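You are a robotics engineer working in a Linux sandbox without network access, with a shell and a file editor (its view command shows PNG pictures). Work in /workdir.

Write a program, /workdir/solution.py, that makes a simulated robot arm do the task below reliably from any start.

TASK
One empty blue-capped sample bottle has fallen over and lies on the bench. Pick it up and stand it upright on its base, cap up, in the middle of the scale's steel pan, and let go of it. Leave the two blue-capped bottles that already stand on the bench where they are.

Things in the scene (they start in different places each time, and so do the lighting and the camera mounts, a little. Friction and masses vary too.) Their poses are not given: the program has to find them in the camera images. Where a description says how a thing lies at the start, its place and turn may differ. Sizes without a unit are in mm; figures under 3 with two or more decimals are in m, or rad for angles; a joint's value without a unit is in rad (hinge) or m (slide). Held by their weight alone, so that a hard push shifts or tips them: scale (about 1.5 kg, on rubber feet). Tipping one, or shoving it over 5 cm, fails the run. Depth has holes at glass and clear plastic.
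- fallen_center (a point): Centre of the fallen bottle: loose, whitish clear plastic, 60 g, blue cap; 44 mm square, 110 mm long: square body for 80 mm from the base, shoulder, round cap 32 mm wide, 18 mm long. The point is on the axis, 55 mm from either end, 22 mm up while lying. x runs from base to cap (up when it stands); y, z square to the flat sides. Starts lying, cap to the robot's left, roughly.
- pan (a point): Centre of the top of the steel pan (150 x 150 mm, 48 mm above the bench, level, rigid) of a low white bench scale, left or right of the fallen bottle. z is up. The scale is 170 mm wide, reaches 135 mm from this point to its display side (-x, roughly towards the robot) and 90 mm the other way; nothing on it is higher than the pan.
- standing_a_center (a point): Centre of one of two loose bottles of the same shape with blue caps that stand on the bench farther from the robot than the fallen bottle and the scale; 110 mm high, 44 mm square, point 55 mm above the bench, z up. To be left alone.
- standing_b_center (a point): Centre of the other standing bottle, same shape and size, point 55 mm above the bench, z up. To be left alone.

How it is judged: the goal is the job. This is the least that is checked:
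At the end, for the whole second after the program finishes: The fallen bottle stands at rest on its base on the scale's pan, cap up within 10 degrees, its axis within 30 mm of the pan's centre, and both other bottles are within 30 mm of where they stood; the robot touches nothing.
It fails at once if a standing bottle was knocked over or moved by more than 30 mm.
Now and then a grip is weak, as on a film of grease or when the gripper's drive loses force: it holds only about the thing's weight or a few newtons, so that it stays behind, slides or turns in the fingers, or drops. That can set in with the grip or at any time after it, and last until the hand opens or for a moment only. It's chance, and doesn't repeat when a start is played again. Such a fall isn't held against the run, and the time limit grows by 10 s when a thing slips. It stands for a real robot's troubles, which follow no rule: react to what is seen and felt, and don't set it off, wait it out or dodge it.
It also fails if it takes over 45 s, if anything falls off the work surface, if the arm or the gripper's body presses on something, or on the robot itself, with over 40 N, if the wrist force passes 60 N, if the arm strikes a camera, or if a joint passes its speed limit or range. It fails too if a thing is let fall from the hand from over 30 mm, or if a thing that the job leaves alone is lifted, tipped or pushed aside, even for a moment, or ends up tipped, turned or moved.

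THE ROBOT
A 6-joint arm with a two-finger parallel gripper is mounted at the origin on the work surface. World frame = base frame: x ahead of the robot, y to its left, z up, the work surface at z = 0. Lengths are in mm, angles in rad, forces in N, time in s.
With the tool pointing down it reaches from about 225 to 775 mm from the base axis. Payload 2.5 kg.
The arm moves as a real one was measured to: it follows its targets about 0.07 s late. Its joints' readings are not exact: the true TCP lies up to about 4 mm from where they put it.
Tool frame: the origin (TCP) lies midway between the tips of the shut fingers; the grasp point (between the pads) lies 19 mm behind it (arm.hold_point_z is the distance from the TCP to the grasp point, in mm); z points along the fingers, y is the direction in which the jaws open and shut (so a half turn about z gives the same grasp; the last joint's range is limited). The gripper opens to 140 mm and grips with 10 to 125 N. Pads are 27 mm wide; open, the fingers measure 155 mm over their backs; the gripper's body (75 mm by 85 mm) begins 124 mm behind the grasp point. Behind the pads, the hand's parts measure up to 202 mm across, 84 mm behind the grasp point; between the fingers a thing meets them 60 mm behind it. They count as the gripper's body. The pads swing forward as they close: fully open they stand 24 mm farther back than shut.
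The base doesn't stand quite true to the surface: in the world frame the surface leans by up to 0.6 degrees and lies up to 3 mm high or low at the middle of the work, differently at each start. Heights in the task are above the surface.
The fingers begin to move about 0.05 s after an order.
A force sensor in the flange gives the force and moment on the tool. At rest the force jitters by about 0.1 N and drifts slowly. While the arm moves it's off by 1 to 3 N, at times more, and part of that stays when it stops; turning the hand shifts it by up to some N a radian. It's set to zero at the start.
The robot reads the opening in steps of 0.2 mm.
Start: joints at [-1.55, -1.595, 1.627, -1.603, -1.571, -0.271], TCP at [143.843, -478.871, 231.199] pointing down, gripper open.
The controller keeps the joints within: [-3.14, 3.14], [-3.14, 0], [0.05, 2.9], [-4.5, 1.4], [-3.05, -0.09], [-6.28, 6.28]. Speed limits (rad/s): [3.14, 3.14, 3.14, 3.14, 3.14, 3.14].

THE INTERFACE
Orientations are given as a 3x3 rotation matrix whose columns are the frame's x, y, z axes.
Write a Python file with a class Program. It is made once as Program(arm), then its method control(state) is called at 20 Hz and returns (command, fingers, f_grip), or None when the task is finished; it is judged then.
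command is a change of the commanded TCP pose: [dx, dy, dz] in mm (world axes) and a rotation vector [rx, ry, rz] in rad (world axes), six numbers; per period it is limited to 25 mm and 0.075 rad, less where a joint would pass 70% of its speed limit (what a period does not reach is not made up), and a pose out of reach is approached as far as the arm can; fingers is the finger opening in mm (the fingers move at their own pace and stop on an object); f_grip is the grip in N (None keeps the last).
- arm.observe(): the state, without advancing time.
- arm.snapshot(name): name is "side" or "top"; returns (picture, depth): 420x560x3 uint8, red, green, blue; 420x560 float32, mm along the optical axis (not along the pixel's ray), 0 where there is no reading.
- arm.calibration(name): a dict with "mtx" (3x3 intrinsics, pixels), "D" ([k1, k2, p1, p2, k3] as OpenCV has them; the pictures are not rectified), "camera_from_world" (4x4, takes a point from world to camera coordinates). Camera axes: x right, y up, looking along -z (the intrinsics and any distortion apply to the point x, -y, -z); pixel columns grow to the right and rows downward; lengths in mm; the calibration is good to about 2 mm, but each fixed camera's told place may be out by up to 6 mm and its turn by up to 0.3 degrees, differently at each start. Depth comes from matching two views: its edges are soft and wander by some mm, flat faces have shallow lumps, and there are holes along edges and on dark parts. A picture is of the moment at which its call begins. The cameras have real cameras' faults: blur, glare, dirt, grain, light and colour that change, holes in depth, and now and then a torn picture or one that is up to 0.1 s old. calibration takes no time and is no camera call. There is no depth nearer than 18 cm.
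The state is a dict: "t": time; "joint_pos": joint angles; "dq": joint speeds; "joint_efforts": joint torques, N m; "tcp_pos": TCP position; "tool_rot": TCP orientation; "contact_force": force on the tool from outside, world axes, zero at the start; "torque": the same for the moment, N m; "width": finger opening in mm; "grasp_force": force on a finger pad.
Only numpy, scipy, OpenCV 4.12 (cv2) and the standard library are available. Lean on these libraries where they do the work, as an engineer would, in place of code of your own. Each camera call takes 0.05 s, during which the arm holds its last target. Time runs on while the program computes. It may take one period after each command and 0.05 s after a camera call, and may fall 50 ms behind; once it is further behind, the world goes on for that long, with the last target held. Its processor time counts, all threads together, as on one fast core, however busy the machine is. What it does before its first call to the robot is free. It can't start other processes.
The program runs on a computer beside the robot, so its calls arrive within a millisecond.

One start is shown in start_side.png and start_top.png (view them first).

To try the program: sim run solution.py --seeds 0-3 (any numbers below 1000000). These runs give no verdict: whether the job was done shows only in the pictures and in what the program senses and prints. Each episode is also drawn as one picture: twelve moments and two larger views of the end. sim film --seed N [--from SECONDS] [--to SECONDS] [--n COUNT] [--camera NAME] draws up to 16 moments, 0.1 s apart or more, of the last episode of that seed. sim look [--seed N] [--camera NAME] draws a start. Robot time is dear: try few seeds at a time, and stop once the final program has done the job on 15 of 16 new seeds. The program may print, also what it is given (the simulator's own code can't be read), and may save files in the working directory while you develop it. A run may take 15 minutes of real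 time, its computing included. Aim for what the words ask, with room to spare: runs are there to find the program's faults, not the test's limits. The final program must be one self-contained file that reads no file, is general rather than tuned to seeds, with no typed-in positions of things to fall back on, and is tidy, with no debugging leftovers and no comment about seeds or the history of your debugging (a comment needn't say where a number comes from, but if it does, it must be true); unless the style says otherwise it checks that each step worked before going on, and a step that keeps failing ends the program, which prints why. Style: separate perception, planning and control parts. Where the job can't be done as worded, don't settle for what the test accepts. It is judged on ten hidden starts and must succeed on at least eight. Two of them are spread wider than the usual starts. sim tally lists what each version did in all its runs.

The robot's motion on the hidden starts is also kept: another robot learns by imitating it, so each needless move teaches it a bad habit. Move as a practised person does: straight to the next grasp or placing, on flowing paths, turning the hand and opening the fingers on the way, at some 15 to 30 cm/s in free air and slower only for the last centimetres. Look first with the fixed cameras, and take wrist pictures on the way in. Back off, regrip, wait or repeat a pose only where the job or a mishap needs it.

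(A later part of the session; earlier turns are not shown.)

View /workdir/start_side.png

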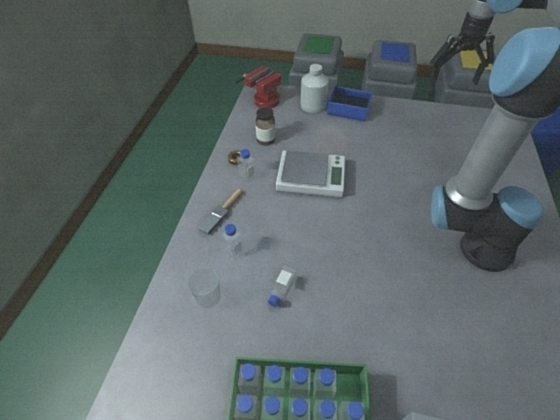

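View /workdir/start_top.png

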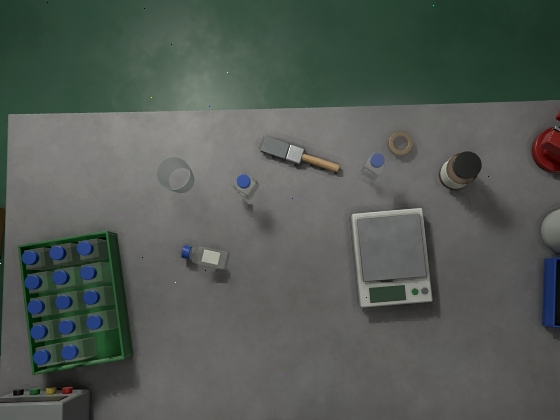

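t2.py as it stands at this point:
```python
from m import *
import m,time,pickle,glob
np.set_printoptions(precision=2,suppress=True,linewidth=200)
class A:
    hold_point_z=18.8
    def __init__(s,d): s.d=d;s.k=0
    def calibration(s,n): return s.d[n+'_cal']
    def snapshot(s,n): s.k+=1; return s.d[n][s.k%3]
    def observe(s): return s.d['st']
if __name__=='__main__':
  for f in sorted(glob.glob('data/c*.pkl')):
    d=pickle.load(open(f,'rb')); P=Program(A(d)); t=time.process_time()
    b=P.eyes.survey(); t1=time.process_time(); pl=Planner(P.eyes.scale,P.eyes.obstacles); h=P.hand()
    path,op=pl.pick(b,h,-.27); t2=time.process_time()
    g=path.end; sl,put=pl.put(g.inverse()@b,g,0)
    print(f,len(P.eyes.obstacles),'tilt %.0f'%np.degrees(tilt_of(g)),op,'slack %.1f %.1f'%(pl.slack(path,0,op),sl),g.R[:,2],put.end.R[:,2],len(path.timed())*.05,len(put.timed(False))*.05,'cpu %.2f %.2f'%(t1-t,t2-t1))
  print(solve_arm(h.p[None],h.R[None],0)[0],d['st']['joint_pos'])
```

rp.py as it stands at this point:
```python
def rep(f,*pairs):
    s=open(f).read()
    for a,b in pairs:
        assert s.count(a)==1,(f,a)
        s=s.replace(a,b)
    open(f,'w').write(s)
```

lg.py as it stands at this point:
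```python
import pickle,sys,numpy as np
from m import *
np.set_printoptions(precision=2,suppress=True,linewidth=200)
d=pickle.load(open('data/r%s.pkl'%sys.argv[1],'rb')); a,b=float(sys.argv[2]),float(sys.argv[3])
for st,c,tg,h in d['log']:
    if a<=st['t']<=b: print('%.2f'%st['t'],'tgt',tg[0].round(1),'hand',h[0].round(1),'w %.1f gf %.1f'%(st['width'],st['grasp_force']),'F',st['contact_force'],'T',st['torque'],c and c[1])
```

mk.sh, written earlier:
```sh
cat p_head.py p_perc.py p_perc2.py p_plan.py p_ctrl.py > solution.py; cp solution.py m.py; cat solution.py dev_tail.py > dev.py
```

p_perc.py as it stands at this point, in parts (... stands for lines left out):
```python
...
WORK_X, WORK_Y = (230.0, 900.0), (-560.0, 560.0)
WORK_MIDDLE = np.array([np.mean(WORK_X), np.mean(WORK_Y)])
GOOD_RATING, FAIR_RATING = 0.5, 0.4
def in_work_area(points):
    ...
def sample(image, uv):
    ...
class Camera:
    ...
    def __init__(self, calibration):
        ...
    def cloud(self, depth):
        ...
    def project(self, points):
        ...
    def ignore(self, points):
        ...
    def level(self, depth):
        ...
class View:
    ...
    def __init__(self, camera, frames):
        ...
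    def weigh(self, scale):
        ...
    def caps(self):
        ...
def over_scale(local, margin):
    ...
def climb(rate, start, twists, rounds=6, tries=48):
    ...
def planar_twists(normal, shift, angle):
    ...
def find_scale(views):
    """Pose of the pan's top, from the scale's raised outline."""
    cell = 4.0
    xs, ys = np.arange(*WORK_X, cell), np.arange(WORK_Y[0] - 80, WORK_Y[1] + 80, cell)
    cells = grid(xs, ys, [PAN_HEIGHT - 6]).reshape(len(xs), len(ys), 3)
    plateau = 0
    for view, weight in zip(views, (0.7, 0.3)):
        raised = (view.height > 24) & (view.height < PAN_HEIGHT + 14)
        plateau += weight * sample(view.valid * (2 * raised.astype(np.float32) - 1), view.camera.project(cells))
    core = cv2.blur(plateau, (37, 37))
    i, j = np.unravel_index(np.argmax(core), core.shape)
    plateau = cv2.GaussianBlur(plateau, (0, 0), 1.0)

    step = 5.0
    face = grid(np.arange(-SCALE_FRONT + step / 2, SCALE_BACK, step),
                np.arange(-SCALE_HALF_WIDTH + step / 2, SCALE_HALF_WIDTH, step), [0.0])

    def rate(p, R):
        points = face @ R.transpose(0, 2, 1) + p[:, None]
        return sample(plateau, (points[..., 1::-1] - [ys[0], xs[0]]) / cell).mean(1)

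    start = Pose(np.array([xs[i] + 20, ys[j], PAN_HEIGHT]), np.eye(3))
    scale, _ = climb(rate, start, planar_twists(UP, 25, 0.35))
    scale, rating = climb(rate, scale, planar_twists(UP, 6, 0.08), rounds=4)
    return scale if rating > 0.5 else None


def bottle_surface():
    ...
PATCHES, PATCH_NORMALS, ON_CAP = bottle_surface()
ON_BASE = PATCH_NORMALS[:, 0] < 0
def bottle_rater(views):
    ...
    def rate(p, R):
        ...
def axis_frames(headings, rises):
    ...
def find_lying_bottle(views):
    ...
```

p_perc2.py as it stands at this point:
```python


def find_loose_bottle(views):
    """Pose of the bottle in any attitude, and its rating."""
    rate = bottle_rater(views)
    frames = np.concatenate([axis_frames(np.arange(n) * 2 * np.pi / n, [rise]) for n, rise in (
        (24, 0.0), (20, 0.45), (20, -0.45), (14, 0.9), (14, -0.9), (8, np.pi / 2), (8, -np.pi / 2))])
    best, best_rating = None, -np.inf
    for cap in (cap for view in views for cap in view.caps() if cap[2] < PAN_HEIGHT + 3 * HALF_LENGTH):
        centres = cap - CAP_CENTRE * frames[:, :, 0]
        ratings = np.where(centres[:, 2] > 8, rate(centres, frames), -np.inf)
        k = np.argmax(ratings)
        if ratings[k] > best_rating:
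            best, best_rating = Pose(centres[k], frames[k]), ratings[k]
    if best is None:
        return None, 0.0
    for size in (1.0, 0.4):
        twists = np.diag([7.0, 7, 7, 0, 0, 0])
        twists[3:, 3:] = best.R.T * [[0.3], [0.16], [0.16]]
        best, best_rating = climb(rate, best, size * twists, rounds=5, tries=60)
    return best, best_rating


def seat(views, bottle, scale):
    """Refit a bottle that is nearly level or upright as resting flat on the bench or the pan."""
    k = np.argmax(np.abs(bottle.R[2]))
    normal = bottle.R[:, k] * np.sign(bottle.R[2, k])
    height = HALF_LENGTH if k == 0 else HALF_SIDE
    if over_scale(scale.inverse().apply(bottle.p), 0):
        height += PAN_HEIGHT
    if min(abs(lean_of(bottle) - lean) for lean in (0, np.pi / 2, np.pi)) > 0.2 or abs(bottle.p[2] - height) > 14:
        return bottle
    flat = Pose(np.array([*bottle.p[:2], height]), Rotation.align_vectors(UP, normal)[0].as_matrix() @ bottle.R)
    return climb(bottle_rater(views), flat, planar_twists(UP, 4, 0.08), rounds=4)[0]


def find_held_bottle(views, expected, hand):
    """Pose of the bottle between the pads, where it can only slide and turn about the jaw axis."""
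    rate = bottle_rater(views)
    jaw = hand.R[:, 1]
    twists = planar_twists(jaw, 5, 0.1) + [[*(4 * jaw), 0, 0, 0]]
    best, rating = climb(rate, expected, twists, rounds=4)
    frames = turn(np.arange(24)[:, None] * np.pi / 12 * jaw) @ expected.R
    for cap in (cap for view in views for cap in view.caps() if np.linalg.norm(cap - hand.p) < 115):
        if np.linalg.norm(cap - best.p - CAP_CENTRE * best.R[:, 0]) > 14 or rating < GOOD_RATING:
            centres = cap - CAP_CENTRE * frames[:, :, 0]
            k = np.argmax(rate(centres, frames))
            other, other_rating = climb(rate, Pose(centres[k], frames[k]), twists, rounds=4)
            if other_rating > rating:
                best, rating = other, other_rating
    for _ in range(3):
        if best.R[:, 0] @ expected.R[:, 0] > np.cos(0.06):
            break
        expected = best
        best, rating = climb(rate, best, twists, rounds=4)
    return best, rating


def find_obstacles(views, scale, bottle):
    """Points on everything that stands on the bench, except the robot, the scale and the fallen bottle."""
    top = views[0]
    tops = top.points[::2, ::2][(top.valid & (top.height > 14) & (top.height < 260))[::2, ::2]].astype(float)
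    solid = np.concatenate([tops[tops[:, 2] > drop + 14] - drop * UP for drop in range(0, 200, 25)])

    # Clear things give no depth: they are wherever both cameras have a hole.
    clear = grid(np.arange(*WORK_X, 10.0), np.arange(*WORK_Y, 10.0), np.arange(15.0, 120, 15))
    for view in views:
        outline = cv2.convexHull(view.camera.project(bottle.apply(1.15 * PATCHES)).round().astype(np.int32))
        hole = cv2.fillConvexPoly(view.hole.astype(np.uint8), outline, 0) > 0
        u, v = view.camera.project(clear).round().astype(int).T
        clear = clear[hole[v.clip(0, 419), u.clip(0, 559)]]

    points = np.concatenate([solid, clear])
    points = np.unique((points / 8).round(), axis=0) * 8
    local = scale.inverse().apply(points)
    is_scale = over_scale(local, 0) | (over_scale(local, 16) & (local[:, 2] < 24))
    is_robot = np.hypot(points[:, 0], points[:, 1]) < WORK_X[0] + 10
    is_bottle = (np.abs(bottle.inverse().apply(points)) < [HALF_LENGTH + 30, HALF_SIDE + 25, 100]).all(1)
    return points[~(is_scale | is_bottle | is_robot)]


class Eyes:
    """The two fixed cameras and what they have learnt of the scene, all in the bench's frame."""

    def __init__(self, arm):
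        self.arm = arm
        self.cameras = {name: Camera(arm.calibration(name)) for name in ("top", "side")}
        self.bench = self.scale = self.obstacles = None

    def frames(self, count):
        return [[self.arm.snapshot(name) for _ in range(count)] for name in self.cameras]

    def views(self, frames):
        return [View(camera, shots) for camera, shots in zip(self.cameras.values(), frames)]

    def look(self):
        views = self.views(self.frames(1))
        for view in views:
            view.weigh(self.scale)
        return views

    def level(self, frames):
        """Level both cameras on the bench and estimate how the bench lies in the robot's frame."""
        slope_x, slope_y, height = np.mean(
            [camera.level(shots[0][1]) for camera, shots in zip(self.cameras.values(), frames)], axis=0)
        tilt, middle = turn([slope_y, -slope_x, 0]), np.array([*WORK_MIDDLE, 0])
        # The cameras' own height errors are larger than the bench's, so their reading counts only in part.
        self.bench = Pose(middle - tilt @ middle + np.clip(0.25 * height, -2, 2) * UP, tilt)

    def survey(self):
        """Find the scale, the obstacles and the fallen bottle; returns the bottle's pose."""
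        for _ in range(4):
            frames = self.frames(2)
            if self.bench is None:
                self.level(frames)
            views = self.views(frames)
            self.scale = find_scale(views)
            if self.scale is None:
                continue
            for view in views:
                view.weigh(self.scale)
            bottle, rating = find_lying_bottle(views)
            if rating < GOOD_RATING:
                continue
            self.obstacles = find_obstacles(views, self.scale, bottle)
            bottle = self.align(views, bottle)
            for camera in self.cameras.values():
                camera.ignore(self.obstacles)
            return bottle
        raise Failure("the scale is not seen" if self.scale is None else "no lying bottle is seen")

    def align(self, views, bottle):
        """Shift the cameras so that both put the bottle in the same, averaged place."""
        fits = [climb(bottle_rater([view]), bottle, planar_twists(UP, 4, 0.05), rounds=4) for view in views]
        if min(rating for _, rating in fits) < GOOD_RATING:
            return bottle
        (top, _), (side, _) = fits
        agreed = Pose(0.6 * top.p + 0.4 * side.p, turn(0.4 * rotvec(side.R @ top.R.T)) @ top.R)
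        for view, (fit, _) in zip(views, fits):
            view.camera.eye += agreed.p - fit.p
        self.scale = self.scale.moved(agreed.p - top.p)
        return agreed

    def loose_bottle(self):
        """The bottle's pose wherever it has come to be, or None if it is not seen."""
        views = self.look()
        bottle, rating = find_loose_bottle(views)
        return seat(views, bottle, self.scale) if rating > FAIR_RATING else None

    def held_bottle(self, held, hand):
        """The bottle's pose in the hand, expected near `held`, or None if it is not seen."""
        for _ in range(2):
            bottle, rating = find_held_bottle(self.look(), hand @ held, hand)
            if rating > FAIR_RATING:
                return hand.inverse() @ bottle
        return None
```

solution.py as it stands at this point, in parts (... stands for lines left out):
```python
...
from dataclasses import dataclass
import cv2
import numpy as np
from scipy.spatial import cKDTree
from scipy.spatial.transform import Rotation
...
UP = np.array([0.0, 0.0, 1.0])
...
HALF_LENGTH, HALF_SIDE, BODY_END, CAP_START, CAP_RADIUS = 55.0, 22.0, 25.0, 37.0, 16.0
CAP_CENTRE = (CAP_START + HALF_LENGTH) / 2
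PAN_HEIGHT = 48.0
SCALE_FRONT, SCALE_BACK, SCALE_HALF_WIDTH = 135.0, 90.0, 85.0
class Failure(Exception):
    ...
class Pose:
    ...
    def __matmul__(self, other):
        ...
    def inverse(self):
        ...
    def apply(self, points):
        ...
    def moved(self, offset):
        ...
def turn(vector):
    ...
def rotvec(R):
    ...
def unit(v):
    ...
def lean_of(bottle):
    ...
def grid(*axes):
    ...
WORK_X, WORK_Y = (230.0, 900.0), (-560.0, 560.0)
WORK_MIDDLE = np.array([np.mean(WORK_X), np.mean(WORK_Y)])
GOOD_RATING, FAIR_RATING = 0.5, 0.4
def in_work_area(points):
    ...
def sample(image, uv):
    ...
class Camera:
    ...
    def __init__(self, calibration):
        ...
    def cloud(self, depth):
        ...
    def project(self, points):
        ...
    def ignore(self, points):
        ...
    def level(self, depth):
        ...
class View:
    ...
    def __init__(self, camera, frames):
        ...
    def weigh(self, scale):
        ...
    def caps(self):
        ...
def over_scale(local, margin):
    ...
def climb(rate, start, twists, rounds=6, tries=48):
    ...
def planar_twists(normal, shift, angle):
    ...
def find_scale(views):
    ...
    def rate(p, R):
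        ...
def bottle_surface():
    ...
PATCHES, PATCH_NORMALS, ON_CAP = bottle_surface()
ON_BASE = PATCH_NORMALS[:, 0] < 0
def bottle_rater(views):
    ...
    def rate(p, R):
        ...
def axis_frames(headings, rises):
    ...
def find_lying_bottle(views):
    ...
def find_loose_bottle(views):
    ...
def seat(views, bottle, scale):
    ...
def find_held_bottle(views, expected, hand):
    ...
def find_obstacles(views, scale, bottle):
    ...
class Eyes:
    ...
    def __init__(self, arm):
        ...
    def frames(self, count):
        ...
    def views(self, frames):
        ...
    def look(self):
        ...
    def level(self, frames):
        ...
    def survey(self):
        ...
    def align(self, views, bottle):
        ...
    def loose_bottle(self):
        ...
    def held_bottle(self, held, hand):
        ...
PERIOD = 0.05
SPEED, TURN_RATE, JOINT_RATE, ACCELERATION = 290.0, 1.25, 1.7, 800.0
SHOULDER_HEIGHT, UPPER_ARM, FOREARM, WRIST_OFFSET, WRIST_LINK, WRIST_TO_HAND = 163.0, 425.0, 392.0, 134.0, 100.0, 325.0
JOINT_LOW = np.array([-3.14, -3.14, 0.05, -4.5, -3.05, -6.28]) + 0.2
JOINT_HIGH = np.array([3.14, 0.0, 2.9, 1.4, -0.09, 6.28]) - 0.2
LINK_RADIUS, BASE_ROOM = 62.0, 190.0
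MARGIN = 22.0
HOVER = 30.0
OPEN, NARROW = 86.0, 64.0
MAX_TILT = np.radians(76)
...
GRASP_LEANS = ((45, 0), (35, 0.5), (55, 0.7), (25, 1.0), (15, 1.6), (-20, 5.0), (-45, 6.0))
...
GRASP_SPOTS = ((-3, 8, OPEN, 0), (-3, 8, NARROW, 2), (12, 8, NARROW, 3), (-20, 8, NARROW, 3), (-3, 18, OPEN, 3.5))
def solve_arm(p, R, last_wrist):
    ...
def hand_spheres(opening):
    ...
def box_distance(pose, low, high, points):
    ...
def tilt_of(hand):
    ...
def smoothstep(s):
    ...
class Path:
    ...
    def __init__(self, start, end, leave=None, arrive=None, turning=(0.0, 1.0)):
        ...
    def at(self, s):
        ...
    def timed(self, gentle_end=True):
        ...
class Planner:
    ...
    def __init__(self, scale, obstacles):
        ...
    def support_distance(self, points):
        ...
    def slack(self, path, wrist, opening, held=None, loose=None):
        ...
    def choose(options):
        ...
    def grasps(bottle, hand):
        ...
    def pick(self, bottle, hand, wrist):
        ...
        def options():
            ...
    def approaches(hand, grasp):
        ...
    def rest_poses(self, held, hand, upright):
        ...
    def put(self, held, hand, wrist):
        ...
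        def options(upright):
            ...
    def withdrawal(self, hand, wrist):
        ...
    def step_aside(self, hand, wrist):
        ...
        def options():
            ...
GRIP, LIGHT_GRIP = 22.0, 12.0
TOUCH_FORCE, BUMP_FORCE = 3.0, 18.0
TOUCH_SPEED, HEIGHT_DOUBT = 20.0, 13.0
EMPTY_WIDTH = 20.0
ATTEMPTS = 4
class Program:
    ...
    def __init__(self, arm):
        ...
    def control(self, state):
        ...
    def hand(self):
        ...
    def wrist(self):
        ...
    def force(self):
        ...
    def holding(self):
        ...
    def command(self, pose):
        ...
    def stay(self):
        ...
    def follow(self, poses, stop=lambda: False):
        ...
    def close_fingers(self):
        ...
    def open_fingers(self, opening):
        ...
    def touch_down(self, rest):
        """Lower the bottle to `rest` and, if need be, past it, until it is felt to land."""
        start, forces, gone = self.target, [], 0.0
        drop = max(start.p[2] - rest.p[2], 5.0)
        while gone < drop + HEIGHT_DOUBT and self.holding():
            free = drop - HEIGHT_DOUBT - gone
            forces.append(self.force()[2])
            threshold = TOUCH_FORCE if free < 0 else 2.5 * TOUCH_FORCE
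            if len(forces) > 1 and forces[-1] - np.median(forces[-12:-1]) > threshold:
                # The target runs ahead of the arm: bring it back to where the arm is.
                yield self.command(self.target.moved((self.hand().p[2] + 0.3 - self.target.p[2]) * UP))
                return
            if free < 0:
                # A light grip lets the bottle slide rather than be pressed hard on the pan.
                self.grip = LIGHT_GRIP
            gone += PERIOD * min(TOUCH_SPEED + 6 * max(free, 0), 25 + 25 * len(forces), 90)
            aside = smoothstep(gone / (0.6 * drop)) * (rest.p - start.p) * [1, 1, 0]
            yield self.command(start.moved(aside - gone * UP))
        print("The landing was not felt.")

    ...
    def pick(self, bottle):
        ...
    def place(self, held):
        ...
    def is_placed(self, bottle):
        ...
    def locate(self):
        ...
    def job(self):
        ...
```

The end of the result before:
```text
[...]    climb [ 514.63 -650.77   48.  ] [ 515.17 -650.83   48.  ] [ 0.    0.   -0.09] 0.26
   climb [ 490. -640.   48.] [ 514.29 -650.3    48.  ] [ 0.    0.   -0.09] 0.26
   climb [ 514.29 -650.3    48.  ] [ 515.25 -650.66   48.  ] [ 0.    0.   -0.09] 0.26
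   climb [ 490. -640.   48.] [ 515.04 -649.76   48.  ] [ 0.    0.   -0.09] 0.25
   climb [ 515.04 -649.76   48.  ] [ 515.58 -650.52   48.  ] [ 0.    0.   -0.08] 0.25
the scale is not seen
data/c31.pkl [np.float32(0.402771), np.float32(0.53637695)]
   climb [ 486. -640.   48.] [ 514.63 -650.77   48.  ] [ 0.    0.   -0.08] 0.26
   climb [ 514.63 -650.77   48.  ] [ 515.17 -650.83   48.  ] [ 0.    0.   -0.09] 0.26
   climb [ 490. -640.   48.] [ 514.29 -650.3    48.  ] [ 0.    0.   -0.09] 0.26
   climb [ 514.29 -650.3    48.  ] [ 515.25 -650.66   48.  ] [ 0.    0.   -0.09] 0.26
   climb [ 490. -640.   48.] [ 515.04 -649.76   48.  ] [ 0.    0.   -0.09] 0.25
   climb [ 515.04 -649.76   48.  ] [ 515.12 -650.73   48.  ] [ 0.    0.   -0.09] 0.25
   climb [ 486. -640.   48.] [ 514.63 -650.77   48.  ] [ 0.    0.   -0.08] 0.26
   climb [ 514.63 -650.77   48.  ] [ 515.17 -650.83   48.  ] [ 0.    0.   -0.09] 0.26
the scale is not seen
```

```bash
cd /workdir; cat > t8.py <<'E'
from t2 import *
for f in sorted(glob.glob('data/c*.pkl')):
  for off in range(3):
    d=pickle.load(open(f,'rb')); a=A(d); a.k=off; P=Program(a)
    try: b=P.eyes.survey()
    except Failure as x: print(f,x); continue
    o=P.eyes.obstacles; sc=P.eyes.scale
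    k=(o[:,0]<660)&(abs(o[:,1])<340)&(o[:,0]>240)
    print(f,off,k.sum(),b.p,sc.p,o[k][:6].tolist())
E
python3 t8.py
```

```text
data/c00.pkl 0 0 [625.52 164.01  22.  ] [575.91 -41.97  48.  ] []
data/c00.pkl 1 0 [625.55 163.9   22.  ] [576.47 -41.98  48.  ] []
data/c00.pkl 2 0 [625.42 164.01  22.  ] [576.51 -41.38  48.  ] []
data/c01.pkl 0 0 [572.04 140.13  22.  ] [589.95 -64.45  48.  ] []
data/c01.pkl 1 0 [572.01 139.75  22.  ] [590.28 -64.64  48.  ] []
data/c01.pkl 2 0 [572.07 140.13  22.  ] [590.51 -64.38  48.  ] []
data/c02.pkl 0 0 [595.94 113.5   22.  ] [ 622.28 -263.39   48.  ] []
data/c02.pkl 1 0 [595.79 113.29  22.  ] [ 621.86 -263.85   48.  ] []
data/c02.pkl 2 0 [595.91 113.38  22.  ] [ 621.97 -263.77   48.  ] []
data/c03.pkl 0 0 [ 540.66 -237.32   22.  ] [561.81  85.8   48.  ] []
data/c03.pkl 1 0 [ 540.93 -237.24   22.  ] [561.95  86.46  48.  ] []
data/c03.pkl 2 0 [ 540.74 -237.08   22.  ] [561.13  85.78  48.  ] []
data/c04.pkl 0 0 [ 593.54 -154.12   22.  ] [444.43 236.7   48.  ] []
data/c04.pkl 1 0 [ 593.64 -154.27   22.  ] [443.92 236.31  48.  ] []
data/c04.pkl 2 0 [ 593.64 -154.13   22.  ] [443.93 236.01  48.  ] []
data/c05.pkl 0 0 [547.21 173.92  22.  ] [545.77 -67.86  48.  ] []
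data/c05.pkl 1 0 [547.08 173.91  22.  ] [545.22 -67.96  48.  ] []
data/c05.pkl 2 0 [547.1  173.92  22.  ] [545.18 -68.07  48.  ] []
data/c06.pkl 0 0 [ 506.22 -205.66   22.  ] [547.47 284.56  48.  ] []
data/c06.pkl 1 0 [ 506.47 -205.46   22.  ] [547.63 286.06  48.  ] []
data/c06.pkl 2 0 [ 506.38 -205.75   22.  ] [547.66 285.52  48.  ] []
data/c07.pkl 0 0 [ 578.44 -216.12   22.  ] [450.29 298.91  48.  ] []
data/c07.pkl 1 0 [ 578.39 -215.81   22.  ] [450.91 299.52  48.  ] []
data/c07.pkl 2 0 [ 578.53 -215.73   22.  ] [449.92 299.42  48.  ] []
data/c08.pkl 0 0 [494.82 128.85  22.  ] [ 575.25 -139.5    48.  ] []
data/c08.pkl 1 0 [494.8  128.82  22.  ] [ 575.48 -139.02   48.  ] []
data/c08.pkl 2 0 [494.64 129.02  22.  ] [ 575.17 -139.97   48.  ] []
data/c09.pkl 0 0 [548.53  68.56  22.  ] [ 490.26 -236.96   48.  ] []
data/c09.pkl 1 0 [548.36  68.57  22.  ] [ 490.01 -237.53   48.  ] []
data/c09.pkl 2 0 [548.25  68.61  22.  ] [ 490.43 -236.85   48.  ] []
data/c10.pkl 0 0 [495.22  94.85  22.  ] [ 402.85 -207.44   48.  ] []
data/c10.pkl 1 0 [494.94  94.54  22.  ] [ 404.55 -206.57   48.  ] []
data/c10.pkl 2 0 [495.15  94.66  22.  ] [ 403.52 -206.94   48.  ] []
data/c11.pkl 0 0 [ 471.33 -226.43   22.  ] [511.38  97.06  48.  ] []
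data/c11.pkl 1 0 [ 471.51 -226.51   22.  ] [511.06  97.01  48.  ] []
data/c11.pkl 2 0 [ 471.26 -226.36   22.  ] [512.   97.2  48. ] []
data/c30.pkl 0 0 [ 617.6  -269.59   22.  ] [572.92 110.79  48.  ] []
data/c30.pkl 1 0 [ 617.18 -269.98   22.  ] [572.31 110.76  48.  ] []
data/c30.pkl 2 0 [ 617.32 -270.11   22.  ] [572.75 111.21  48.  ] []
data/c31.pkl the scale is not seen
data/c31.pkl the scale is not seen
data/c31.pkl the scale is not seen
```

```bash
cd /workdir; cat > t9.py <<'E'
from t2 import *
for off in range(2):
    d=pickle.load(open('data/c30.pkl','rb')); a=A(d); a.k=off; P=Program(a)
    b=P.eyes.survey(); pl=Planner(P.eyes.scale,P.eyes.obstacles); h=P.hand()
    for g,op in pl.grasps(b,h)[:3]:
        print([pl.slack(p,0,op,loose=b) for p in pl.approaches(h,g)], pl.put(g.inverse()@b,g,0))
    path=next(pl.approaches(h,pl.grasps(b,h)[0][0])); p,R=path.at(np.linspace(0,1,25)); q,l=solve_arm(p,R,0)
    lo,re=hand_spheres(86); sp=np.r_[lo,re]; c=np.concatenate([sp[:,:3]@R.transpose(0,2,1)+p[:,None],l],1); r=np.r_[sp[:,3],[62]*4]
    dd,ii=pl.obstacles.query(c); room=dd-r; k=np.unravel_index(room.argmin(),room.shape); print(k,room.min(),P.eyes.obstacles[ii[k]],room[0].min(), q.min(0),q.max(0))
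E
python3 t9.py
```

```text
[np.float64(-19.890194585604142), -inf, -inf] (np.float64(1.9999999999999645), <m.Path object at 0x7f2c3b554510>)
[np.float64(-20.43973270837592), -inf, -inf] (np.float64(1.999999999999993), <m.Path object at 0x7f2c60544350>)
[np.float64(-19.60738166336614), -inf, -inf] (np.float64(1.9999999999999645), <m.Path object at 0x7f2c3b4f7450>)
(np.int64(1), np.int64(5)) 1.7271547198073005 [ 216. -456.  256.] 21.166964385614115 [-1.55 -1.7   1.62 -2.76 -2.29 -0.27] [-0.29 -0.99  1.96 -1.6  -1.57  1.08]
[np.float64(-19.887613056518234), -inf, -inf] (np.float64(2.0), <m.Path object at 0x7f2c60597f70>)
[np.float64(-20.429574027220113), -inf, -inf] (np.float64(2.0), <m.Path object at 0x7f2c608f1b70>)
[np.float64(-19.408923992278766), -inf, -inf] (np.float64(2.0), <m.Path object at 0x7f2c608f1b70>)
(np.int64(1), np.int64(5)) 1.8662703708035107 [ 216. -456.  256.] 16.14672023364214 [-1.54 -1.7   1.62 -2.75 -2.29 -0.27] [-0.29 -0.99  1.96 -1.6  -1.58  1.08]
```

```bash
cd /workdir; python3 - <<'E'
from rp import rep
rep('p_perc.py',("core = cv2.blur(plateau, (37, 37))","core = cv2.blur(plateau, (37, 37), borderType=cv2.BORDER_CONSTANT)"))
rep('p_perc2.py',("def find_obstacles(views, scale, bottle):","def find_obstacles(views, scale, bottle, tcp):"),
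("    is_robot = np.hypot(points[:, 0], points[:, 1]) < WORK_X[0] + 10\n","    is_robot = (np.hypot(*points[:, :2].T) < WORK_X[0] + 10) | (np.hypot(*(points - tcp)[:, :2].T) < 160)\n"),
("find_obstacles(views, self.scale, bottle)",'find_obstacles(views, self.scale, bottle, self.arm.observe()["tcp_pos"])'))
E
sh mk.sh; OMP_NUM_THREADS=1 python3 t2.py | cut -c1-50; for s in 103 109 110; do sim run dev.py --seeds $s-$s > o$s & done; wait; cat o103 o109 o110; python3 lg.py $(grep -o 'file [0-9_]*' o110 | cut -d' ' -f2) 5 6.8
```

```text
data/c00.pkl 6068 tilt 45 86.0 slack 6.9 2.0 [-0.4
data/c01.pkl 7171 tilt 45 86.0 slack 11.4 2.0 [-0.
data/c02.pkl 7224 tilt 45 86.0 slack 11.4 2.0 [-0.
data/c03.pkl 7380 tilt 45 86.0 slack 11.4 2.0 [ 0.
data/c04.pkl 6302 tilt 45 86.0 slack 11.4 2.0 [ 0.
data/c05.pkl 6201 tilt 45 86.0 slack 11.4 2.0 [ 0.
data/c06.pkl 7256 tilt 45 86.0 slack 11.4 2.0 [-0.
data/c07.pkl 6855 tilt 45 86.0 slack 11.4 2.0 [-0.
data/c08.pkl 7724 tilt 45 86.0 slack 11.4 2.0 [ 0.
data/c09.pkl 8225 tilt 45 86.0 slack 11.4 2.0 [-0.
data/c10.pkl 6994 tilt 45 86.0 slack 11.4 2.0 [-0.
data/c11.pkl 7183 tilt 45 86.0 slack 11.4 2.0 [ 0.
data/c30.pkl 6962 tilt 45 86.0 slack 11.4 2.0 [ 0.
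data/c31.pkl 6896 tilt 45 86.0 slack 11.4 2.0 [-0.
[[-1.55 -1.58  1.62 -1.6  -1.57 -0.27]] [-1.55 -1.
seed 103: ran (8.4 s)
  peaks (forces smoothed over 0.04 s; joint_speed as a share of its limit): {'wrist_N': 14.85, 'joint_speed': 0.42}
  printed:
    find_held_bottle [569.5 118.2 131.9] lean 1.9 rating 0.83 cpu 0.012
    find_loose_bottle [572.7 111.7 110.9] lean 0.6 rating 0.69 cpu 0.040
    The bottle stands 1 mm from the middle of the pan.
    file 18237_9419 t 7.1
seed 103 drawn, picture: /workdir/pics/film_50_103.png
1 run
seed 109: ran (9.1 s)
  peaks (forces smoothed over 0.04 s; joint_speed as a share of its limit): {'wrist_N': 6.72, 'joint_speed': 0.44}
  printed:
    find_held_bottle [452.  316.2 139.4] lean 0.8 rating 0.79 cpu 0.016
    find_loose_bottle [456.1 320.2 107.1] lean 0.2 rating 0.78 cpu 0.072
    The bottle stands 2 mm from the middle of the pan.
    file 18237_9420 t 7.8
seed 109 drawn, picture: /workdir/pics/film_51_109.png
1 run
seed 110: ran (8.55 s)
  peaks (forces smoothed over 0.04 s; joint_speed as a share of its limit): {'wrist_N': 8.24, 'joint_speed': 0.49}
  printed:
    find_held_bottle [539.  228.2 137.6] lean 2.6 rating 0.68 cpu 0.016
    find_loose_bottle [545.  231.3 109.7] lean 1.9 rating 0.70 cpu 0.036
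    The bottle stands 2 mm from the middle of the pan.
    file 18237_9418 t 7.25
seed 110 drawn, picture: /workdir/pics/film_49_110.png
1 run
5.00 tgt [547.9 221.3 138.3] hand [545.6 208.4 149.9] w 43.4 gf 24.2 F [ 0.39 -0.19 -3.45] T [-1.35 -0.5  -0.09] 0.0
5.05 tgt [548.2 223.  133.8] hand [546.8 215.2 144.4] w 43.4 gf 24.2 F [ 0.1  -0.14 -4.07] T [-1.42 -0.54 -0.1 ] 0.0
5.10 tgt [548.3 223.4 131.2] hand [547.5 219.8 139.1] w 43.4 gf 24.2 F [ 0.83  1.01 -4.98] T [-1.37 -0.53 -0.11] 0.0
5.15 tgt [548.3 223.4 130. ] hand [547.9 222.2 134.6] w 43.4 gf 24.2 F [-0.39  1.33 -4.  ] T [-1.44 -0.49 -0.09] 0.0
5.20 tgt [548.6 223.5 127.5] hand [548.1 223.5 129.8] w 43.4 gf 24.2 F [-0.06  1.43 -3.74] T [-1.46 -0.48 -0.06] 0.0
5.35 tgt [549.9 224.  123.8] hand [548.3 223.4 129.5] w 43.4 gf 24.2 F [-0.12  0.19 -1.53] T [-1.29 -0.41 -0.03] 0.0
5.40 tgt [552.1 224.9 119.2] hand [548.8 223.6 127.8] w 43.4 gf 24.2 F [-1.36  0.5  -1.66] T [-1.31 -0.37  0.01] 0.0
5.45 tgt [553.8 225.5 115.5] hand [549.8 223.9 124.5] w 43.4 gf 24.2 F [-1.17 -0.19 -1.81] T [-1.38 -0.39  0.02] 0.0
5.50 tgt [554.6 225.9 112.9] hand [551.6 224.6 120.4] w 43.4 gf 24.2 F [ 0.3   0.84 -2.74] T [-1.42 -0.45 -0.04] 0.0
5.55 tgt [554.9 226.  111. ] hand [553.2 225.3 116.5] w 43.4 gf 24.2 F [ 1.23  0.36 -3.87] T [-1.43 -0.51 -0.06] 0.0
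5.60 tgt [554.9 226.  109.7] hand [554.2 225.7 113.5] w 43.4 gf 24.2 F [ 0.58  1.54 -3.4 ] T [-1.44 -0.52 -0.05] 0.0
5.65 tgt [554.9 226.  108.7] hand [554.6 225.9 111.4] w 43.4 gf 24.2 F [ 0.47  0.78 -3.3 ] T [-1.44 -0.5  -0.03] 0.0
5.70 tgt [554.9 226.  107.7] hand [554.8 226.  109.9] w 43.4 gf 24.2 F [ 0.32  1.22 -2.82] T [-1.42 -0.47 -0.03] 0.0
5.75 tgt [554.9 226.  106.7] hand [554.9 226.  108.8] w 43.4 gf 24.2 F [ 0.69  0.73 -2.84] T [-1.42 -0.43 -0.01] 0.0
5.80 tgt [554.9 226.  105.7] hand [554.9 226.  107.8] w 43.4 gf 24.2 F [ 0.34  0.36 -2.88] T [-1.42 -0.44 -0.  ] 0.0
5.85 tgt [554.9 226.  104.7] hand [554.9 226.  106.9] w 43.4 gf 24.2 F [-0.35  0.34 -2.63] T [-1.42 -0.44 -0.04] 0.0
5.90 tgt [554.9 226.  103.7] hand [554.9 226.  105.8] w 43.4 gf 24.2 F [-0.36  0.65 -2.08] T [-1.42 -0.43 -0.03] 0.0
5.95 tgt [554.9 226.  102.7] hand [554.9 226.  104.9] w 43.4 gf 24.2 F [-0.26  0.6  -2.8 ] T [-1.41 -0.44 -0.02] 0.0
6.00 tgt [554.9 226.  101.7] hand [554.9 226.  103.9] w 43.4 gf 24.2 F [-0.64 -0.13 -3.18] T [-1.39 -0.47 -0.04] 0.0
6.05 tgt [554.9 226.  100.7] hand [554.9 226.  102.9] w 43.4 gf 24.2 F [-0.37  0.61 -3.11] T [-1.39 -0.46 -0.04] 0.0
6.10 tgt [554.9 226.   99.7] hand [554.9 226.  101.9] w 43.4 gf 24.2 F [-0.46  0.79 -2.47] T [-1.42 -0.44 -0.03] 0.0
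6.15 tgt [554.9 226.  101.2] hand [554.9 226.  100.9] w 43.4 gf 24.6 F [-1.38 -1.9   0.35] T [-0.92 -0.12  0.21] 0.0
6.20 tgt [554.9 226.  101.2] hand [555.1 226.2 100.7] w 43.4 gf 24.9 F [-1.9  0.1  6.6] T [0.46 0.41 0.41] 86.0
6.25 tgt [554.9 226.  101.2] hand [555.  226.1 101. ] w 43.4 gf 24.2 F [-0.31  0.71 -3.06] T [-1.4  -0.46 -0.02] 86.0
6.30 tgt [554.9 226.  101.2] hand [555.  226.  101.2] w 53.3 gf 0.0 F [-0.09  0.93 -1.6 ] T [-1.24 -0.38 -0.02] 86.0
6.35 tgt [555.1 225.5 101.9] hand [555.  226.  101.2] w 65.7 gf 0.0 F [-0.38  0.76 -1.7 ] T [-1.25 -0.39 -0.04] 86.0
6.40 tgt [555.5 224.2 104.2] hand [554.9 225.9 101.3] w 78.2 gf 0.0 F [-0.52  1.36 -1.78] T [-1.26 -0.4  -0.04] 86.0
6.45 tgt [556.2 221.9 107.9] hand [555.  225.5 101.9] w 85.7 gf 0.0 F [-0.57  1.85 -2.94] T [-1.26 -0.41 -0.02] 86.0
6.50 tgt [557.1 218.8 113.1] hand [555.3 224.4 103.8] w 86.0 gf 0.0 F [ 0.18  1.94 -2.84] T [-1.29 -0.41 -0.04] 86.0
6.55 tgt [558.3 214.7 119.8] hand [555.8 222.4 107.1] w 86.0 gf 0.0 F [-0.02  0.49 -2.92] T [-1.26 -0.38 -0.02] 86.0
6.60 tgt [559.8 209.8 128. ] hand [556.7 219.5 111.9] w 86.0 gf 0.0 F [ 0.48  0.35 -2.93] T [-1.25 -0.4  -0.02] 86.0
6.65 tgt [561.6 203.9 137.6] hand [557.9 215.7 118.3] w 86.0 gf 0.0 F [ 0.7   1.05 -2.36] T [-1.26 -0.41 -0.03] 86.0
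6.70 tgt [563.6 197.2 148.7] hand [559.3 210.9 126.1] w 86.0 gf 0.0 F [-0.81  1.52 -3.87] T [-1.24 -0.42 -0.02] 86.0
6.75 tgt [565.6 190.5 159.8] hand [561.  205.3 135.4] w 86.0 gf 0.0 F [-0.96  1.36 -3.25] T [-1.25 -0.41 -0.04] 86.0
6.80 tgt [567.4 184.7 169.5] hand [563.  198.9 146. ] w 86.0 gf 0.0 F [-0.56  2.42 -2.94] T [-1.24 -0.4  -0.02] 86.0
```

```bash
cd /workdir; python3 - <<'E'
from rp import rep
rep('p_ctrl.py',("""            threshold = TOUCH_FORCE if free < 0 else 2.5 * TOUCH_FORCE
            if len(forces) > 1 and forces[-1] - np.median(forces[-12:-1]) > threshold:
""","""            rises = np.array(forces[-2:]) - np.median(forces[-12:-1] or forces)
            if rises[-1] > 2 * TOUCH_FORCE or (free < 0 and rises.min() > TOUCH_FORCE):
"""))
E
sh mk.sh; sim run solution.py --seeds 200-215 | grep -v -e drawn -e printed: | sed 's/(forces smoothed.*limit)//'; sim tally
```

```text
seed 200: ran (10.05 s, 0.05 s of it while the program computed)
  peaks : {'wrist_N': 16.18, 'joint_speed': 0.45}
    The bottle stands 0 mm from the middle of the pan.
seed 201: ran (10.25 s, 0.05 s of it while the program computed)
  peaks : {'wrist_N': 13.91, 'joint_speed': 0.38}
    The bottle stands 1 mm from the middle of the pan.
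seed 202: ran (10.1 s, 0.05 s of it while the program computed)
  peaks : {'wrist_N': 13.79, 'joint_speed': 0.42}
    The bottle stands 1 mm from the middle of the pan.
seed 203: ran (9.75 s, 0.05 s of it while the program computed)
  peaks : {'wrist_N': 19.41, 'joint_speed': 0.46}
    The bottle stands 0 mm from the middle of the pan.
seed 204: ran (10.3 s, 0.05 s of it while the program computed)
  peaks : {'wrist_N': 2.55, 'joint_speed': 0.41}
    The bottle stands 2 mm from the middle of the pan.
seed 205: ran (10.1 s, 0.1 s of it while the program computed)
  peaks : {'wrist_N': 11.81, 'joint_speed': 0.44}
    The bottle stands 1 mm from the middle of the pan.
seed 206: ran (9.35 s, 0.05 s of it while the program computed)
  peaks : {'wrist_N': 15.76, 'joint_speed': 0.43}
    The bottle stands 1 mm from the middle of the pan.
seed 207: ran (9.8 s, 0.05 s of it while the program computed)
  peaks : {'wrist_N': 12.43, 'joint_speed': 0.36}
    The bottle stands 2 mm from the middle of the pan.
seed 208: ran (9.6 s)
  peaks : {'wrist_N': 21.76, 'joint_speed': 0.42}
    The bottle stands 1 mm from the middle of the pan.
seed 209: ran (8.55 s)
  peaks : {'wrist_N': 14.92, 'joint_speed': 0.49}
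    The bottle stands 1 mm from the middle of the pan.
seed 210: ran (8.8 s)
  peaks : {'wrist_N': 9.58, 'joint_speed': 0.5}
    The bottle stands 1 mm from the middle of the pan.
seed 211: ran (10.0 s, 0.05 s of it while the program computed)
  peaks : {'wrist_N': 10.35, 'joint_speed': 0.37}
    The bottle stands 0 mm from the middle of the pan.
seed 212: ran (8.2 s)
  peaks : {'wrist_N': 13.4, 'joint_speed': 0.41}
    The bottle stands 1 mm from the middle of the pan.
seed 213: ran (9.1 s)
  peaks : {'wrist_N': 11.85, 'joint_speed': 0.41}
    The bottle stands 1 mm from the middle of the pan.
seed 214: ran (10.26 s, 0.06 s of it while the program computed)
  peaks : {'wrist_N': 10.33, 'joint_speed': 0.46}
    The bottle stands 0 mm from the middle of the pan.
seed 215: ran (9.4 s, 0.1 s of it while the program computed)
  peaks : {'wrist_N': 13.09, 'joint_speed': 0.39}
    The bottle stands 2 mm from the middle of the pan.
16 run
versions 1-2: 16 runs
version 3, dev.py: 8 runs, on seeds 2-9; peak wrist force 18 N, highest fall 0 mm, largest shift of a thing to be left alone 0 mm
version 4, f_drop_10.py: 1 runs, on seeds 10; peak wrist force 15 N, highest fall 0 mm, largest shift of a thing to be left alone 0 mm
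version 5, f_drop_2.py: 1 runs, on seeds 2; peak wrist force 8 N, highest fall 39 mm, largest shift of a thing to be left alone 0 mm
version 6, f_drop_0.py: 1 runs, on seeds 0; peak wrist force 6 N, highest fall 27 mm, largest shift of a thing to be left alone 0 mm
version 7, f_turn_11.py: 1 runs, on seeds 11; peak wrist force 12 N, highest fall 10 mm, largest shift of a thing to be left alone 0 mm
version 8, f_drop_6.py: 1 runs, on seeds 6; peak wrist force 6 N, highest fall 30 mm, largest shift of a thing to be left alone 0 mm
version 9, f_turn_3.py: 1 runs, on seeds 3; peak wrist force 10 N, highest fall 0 mm, largest shift of a thing to be left alone 0 mm
version 10, f_turn_4.py: 1 runs, on seeds 4; peak wrist force 10 N, highest fall 0 mm, largest shift of a thing to be left alone 0 mm
version 11, f_drop_7.py: 1 runs, on seeds 7; peak wrist force 6 N, highest fall 70 mm, largest shift of a thing to be left alone 0 mm
version 12, solution.py: 16 runs, on seeds 100-115; peak wrist force 23 N, highest fall 0 mm, largest shift of a thing to be left alone 0 mm
version 13, dev.py: 3 runs, on seeds 103,109-110; peak wrist force 15 N, highest fall 0 mm, largest shift of a thing to be left alone 0 mm
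version 14, solution.py as it stands: 16 runs, on seeds 200-215; peak wrist force 22 N, highest fall 0 mm, largest shift of a thing to be left alone 0 mm
```

```bash
cd /workdir; python3 - <<'E'
import cv2,glob,numpy as np
ims=[cv2.imread(glob.glob(f'pics/film_*_{s}.png')[0])[675:,600:][60:400,120:480] for s in range(200,216)]
cv2.imwrite('pics/z.png',cv2.resize(np.vstack([np.hstack(ims[i:i+4]) for i in range(0,16,4)]),None,fx=1.25,fy=1.25))
E
grep -n -i -e seed -e 'open(' -e pickle solution.py; wc -l solution.py
```

View /workdir/pics/z.png

```text
915 solution.py
```

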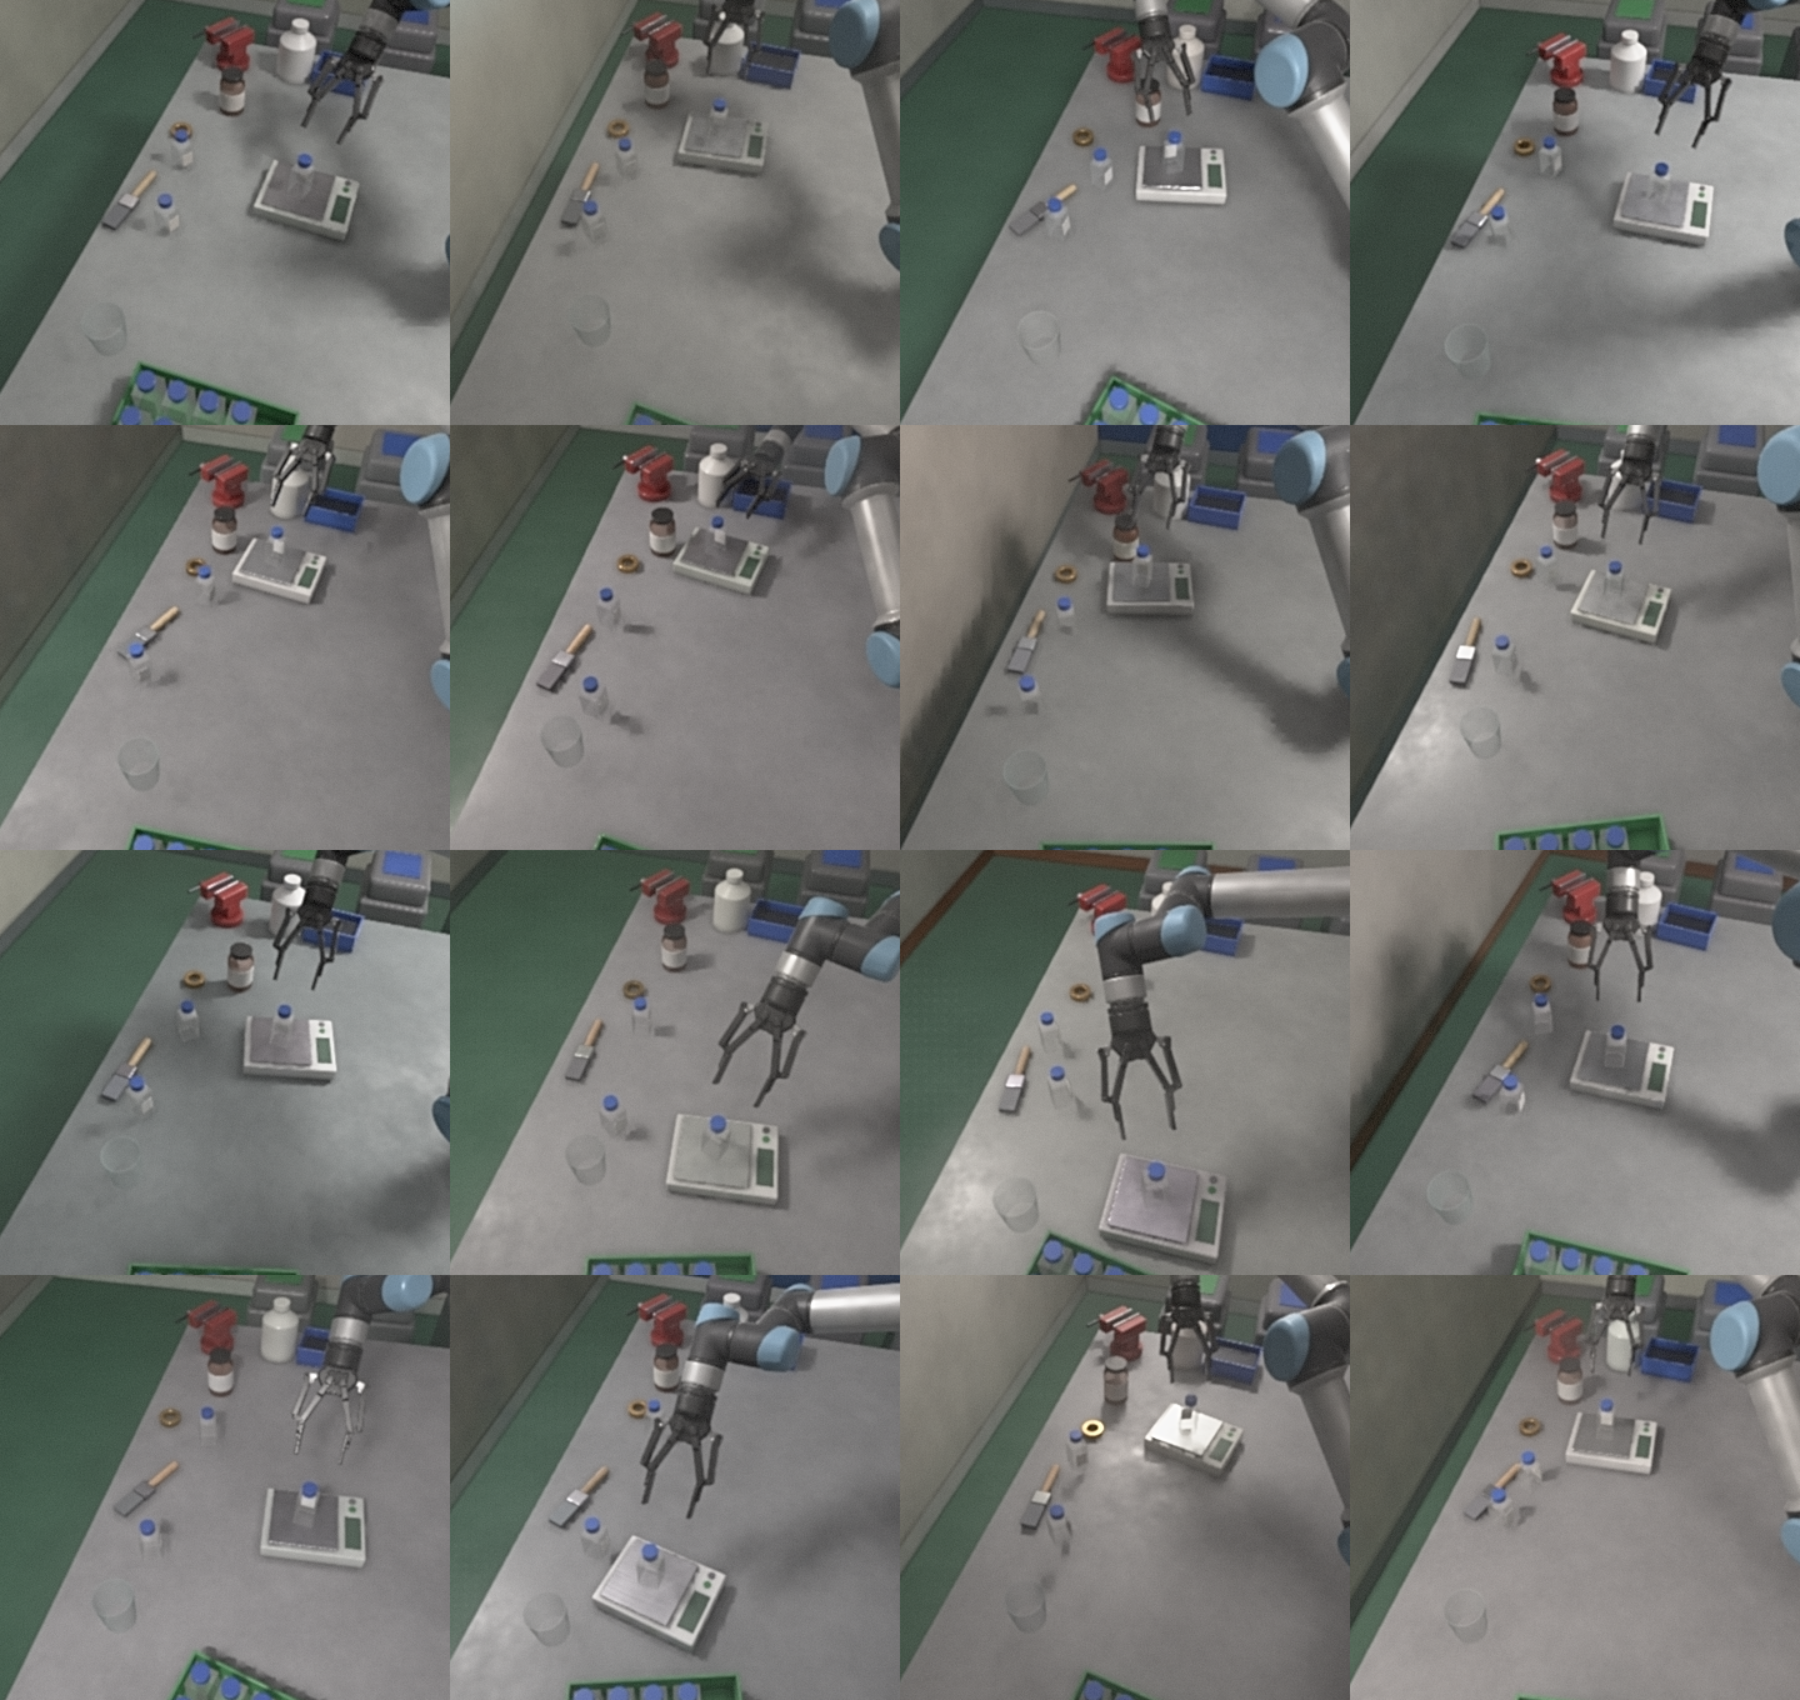

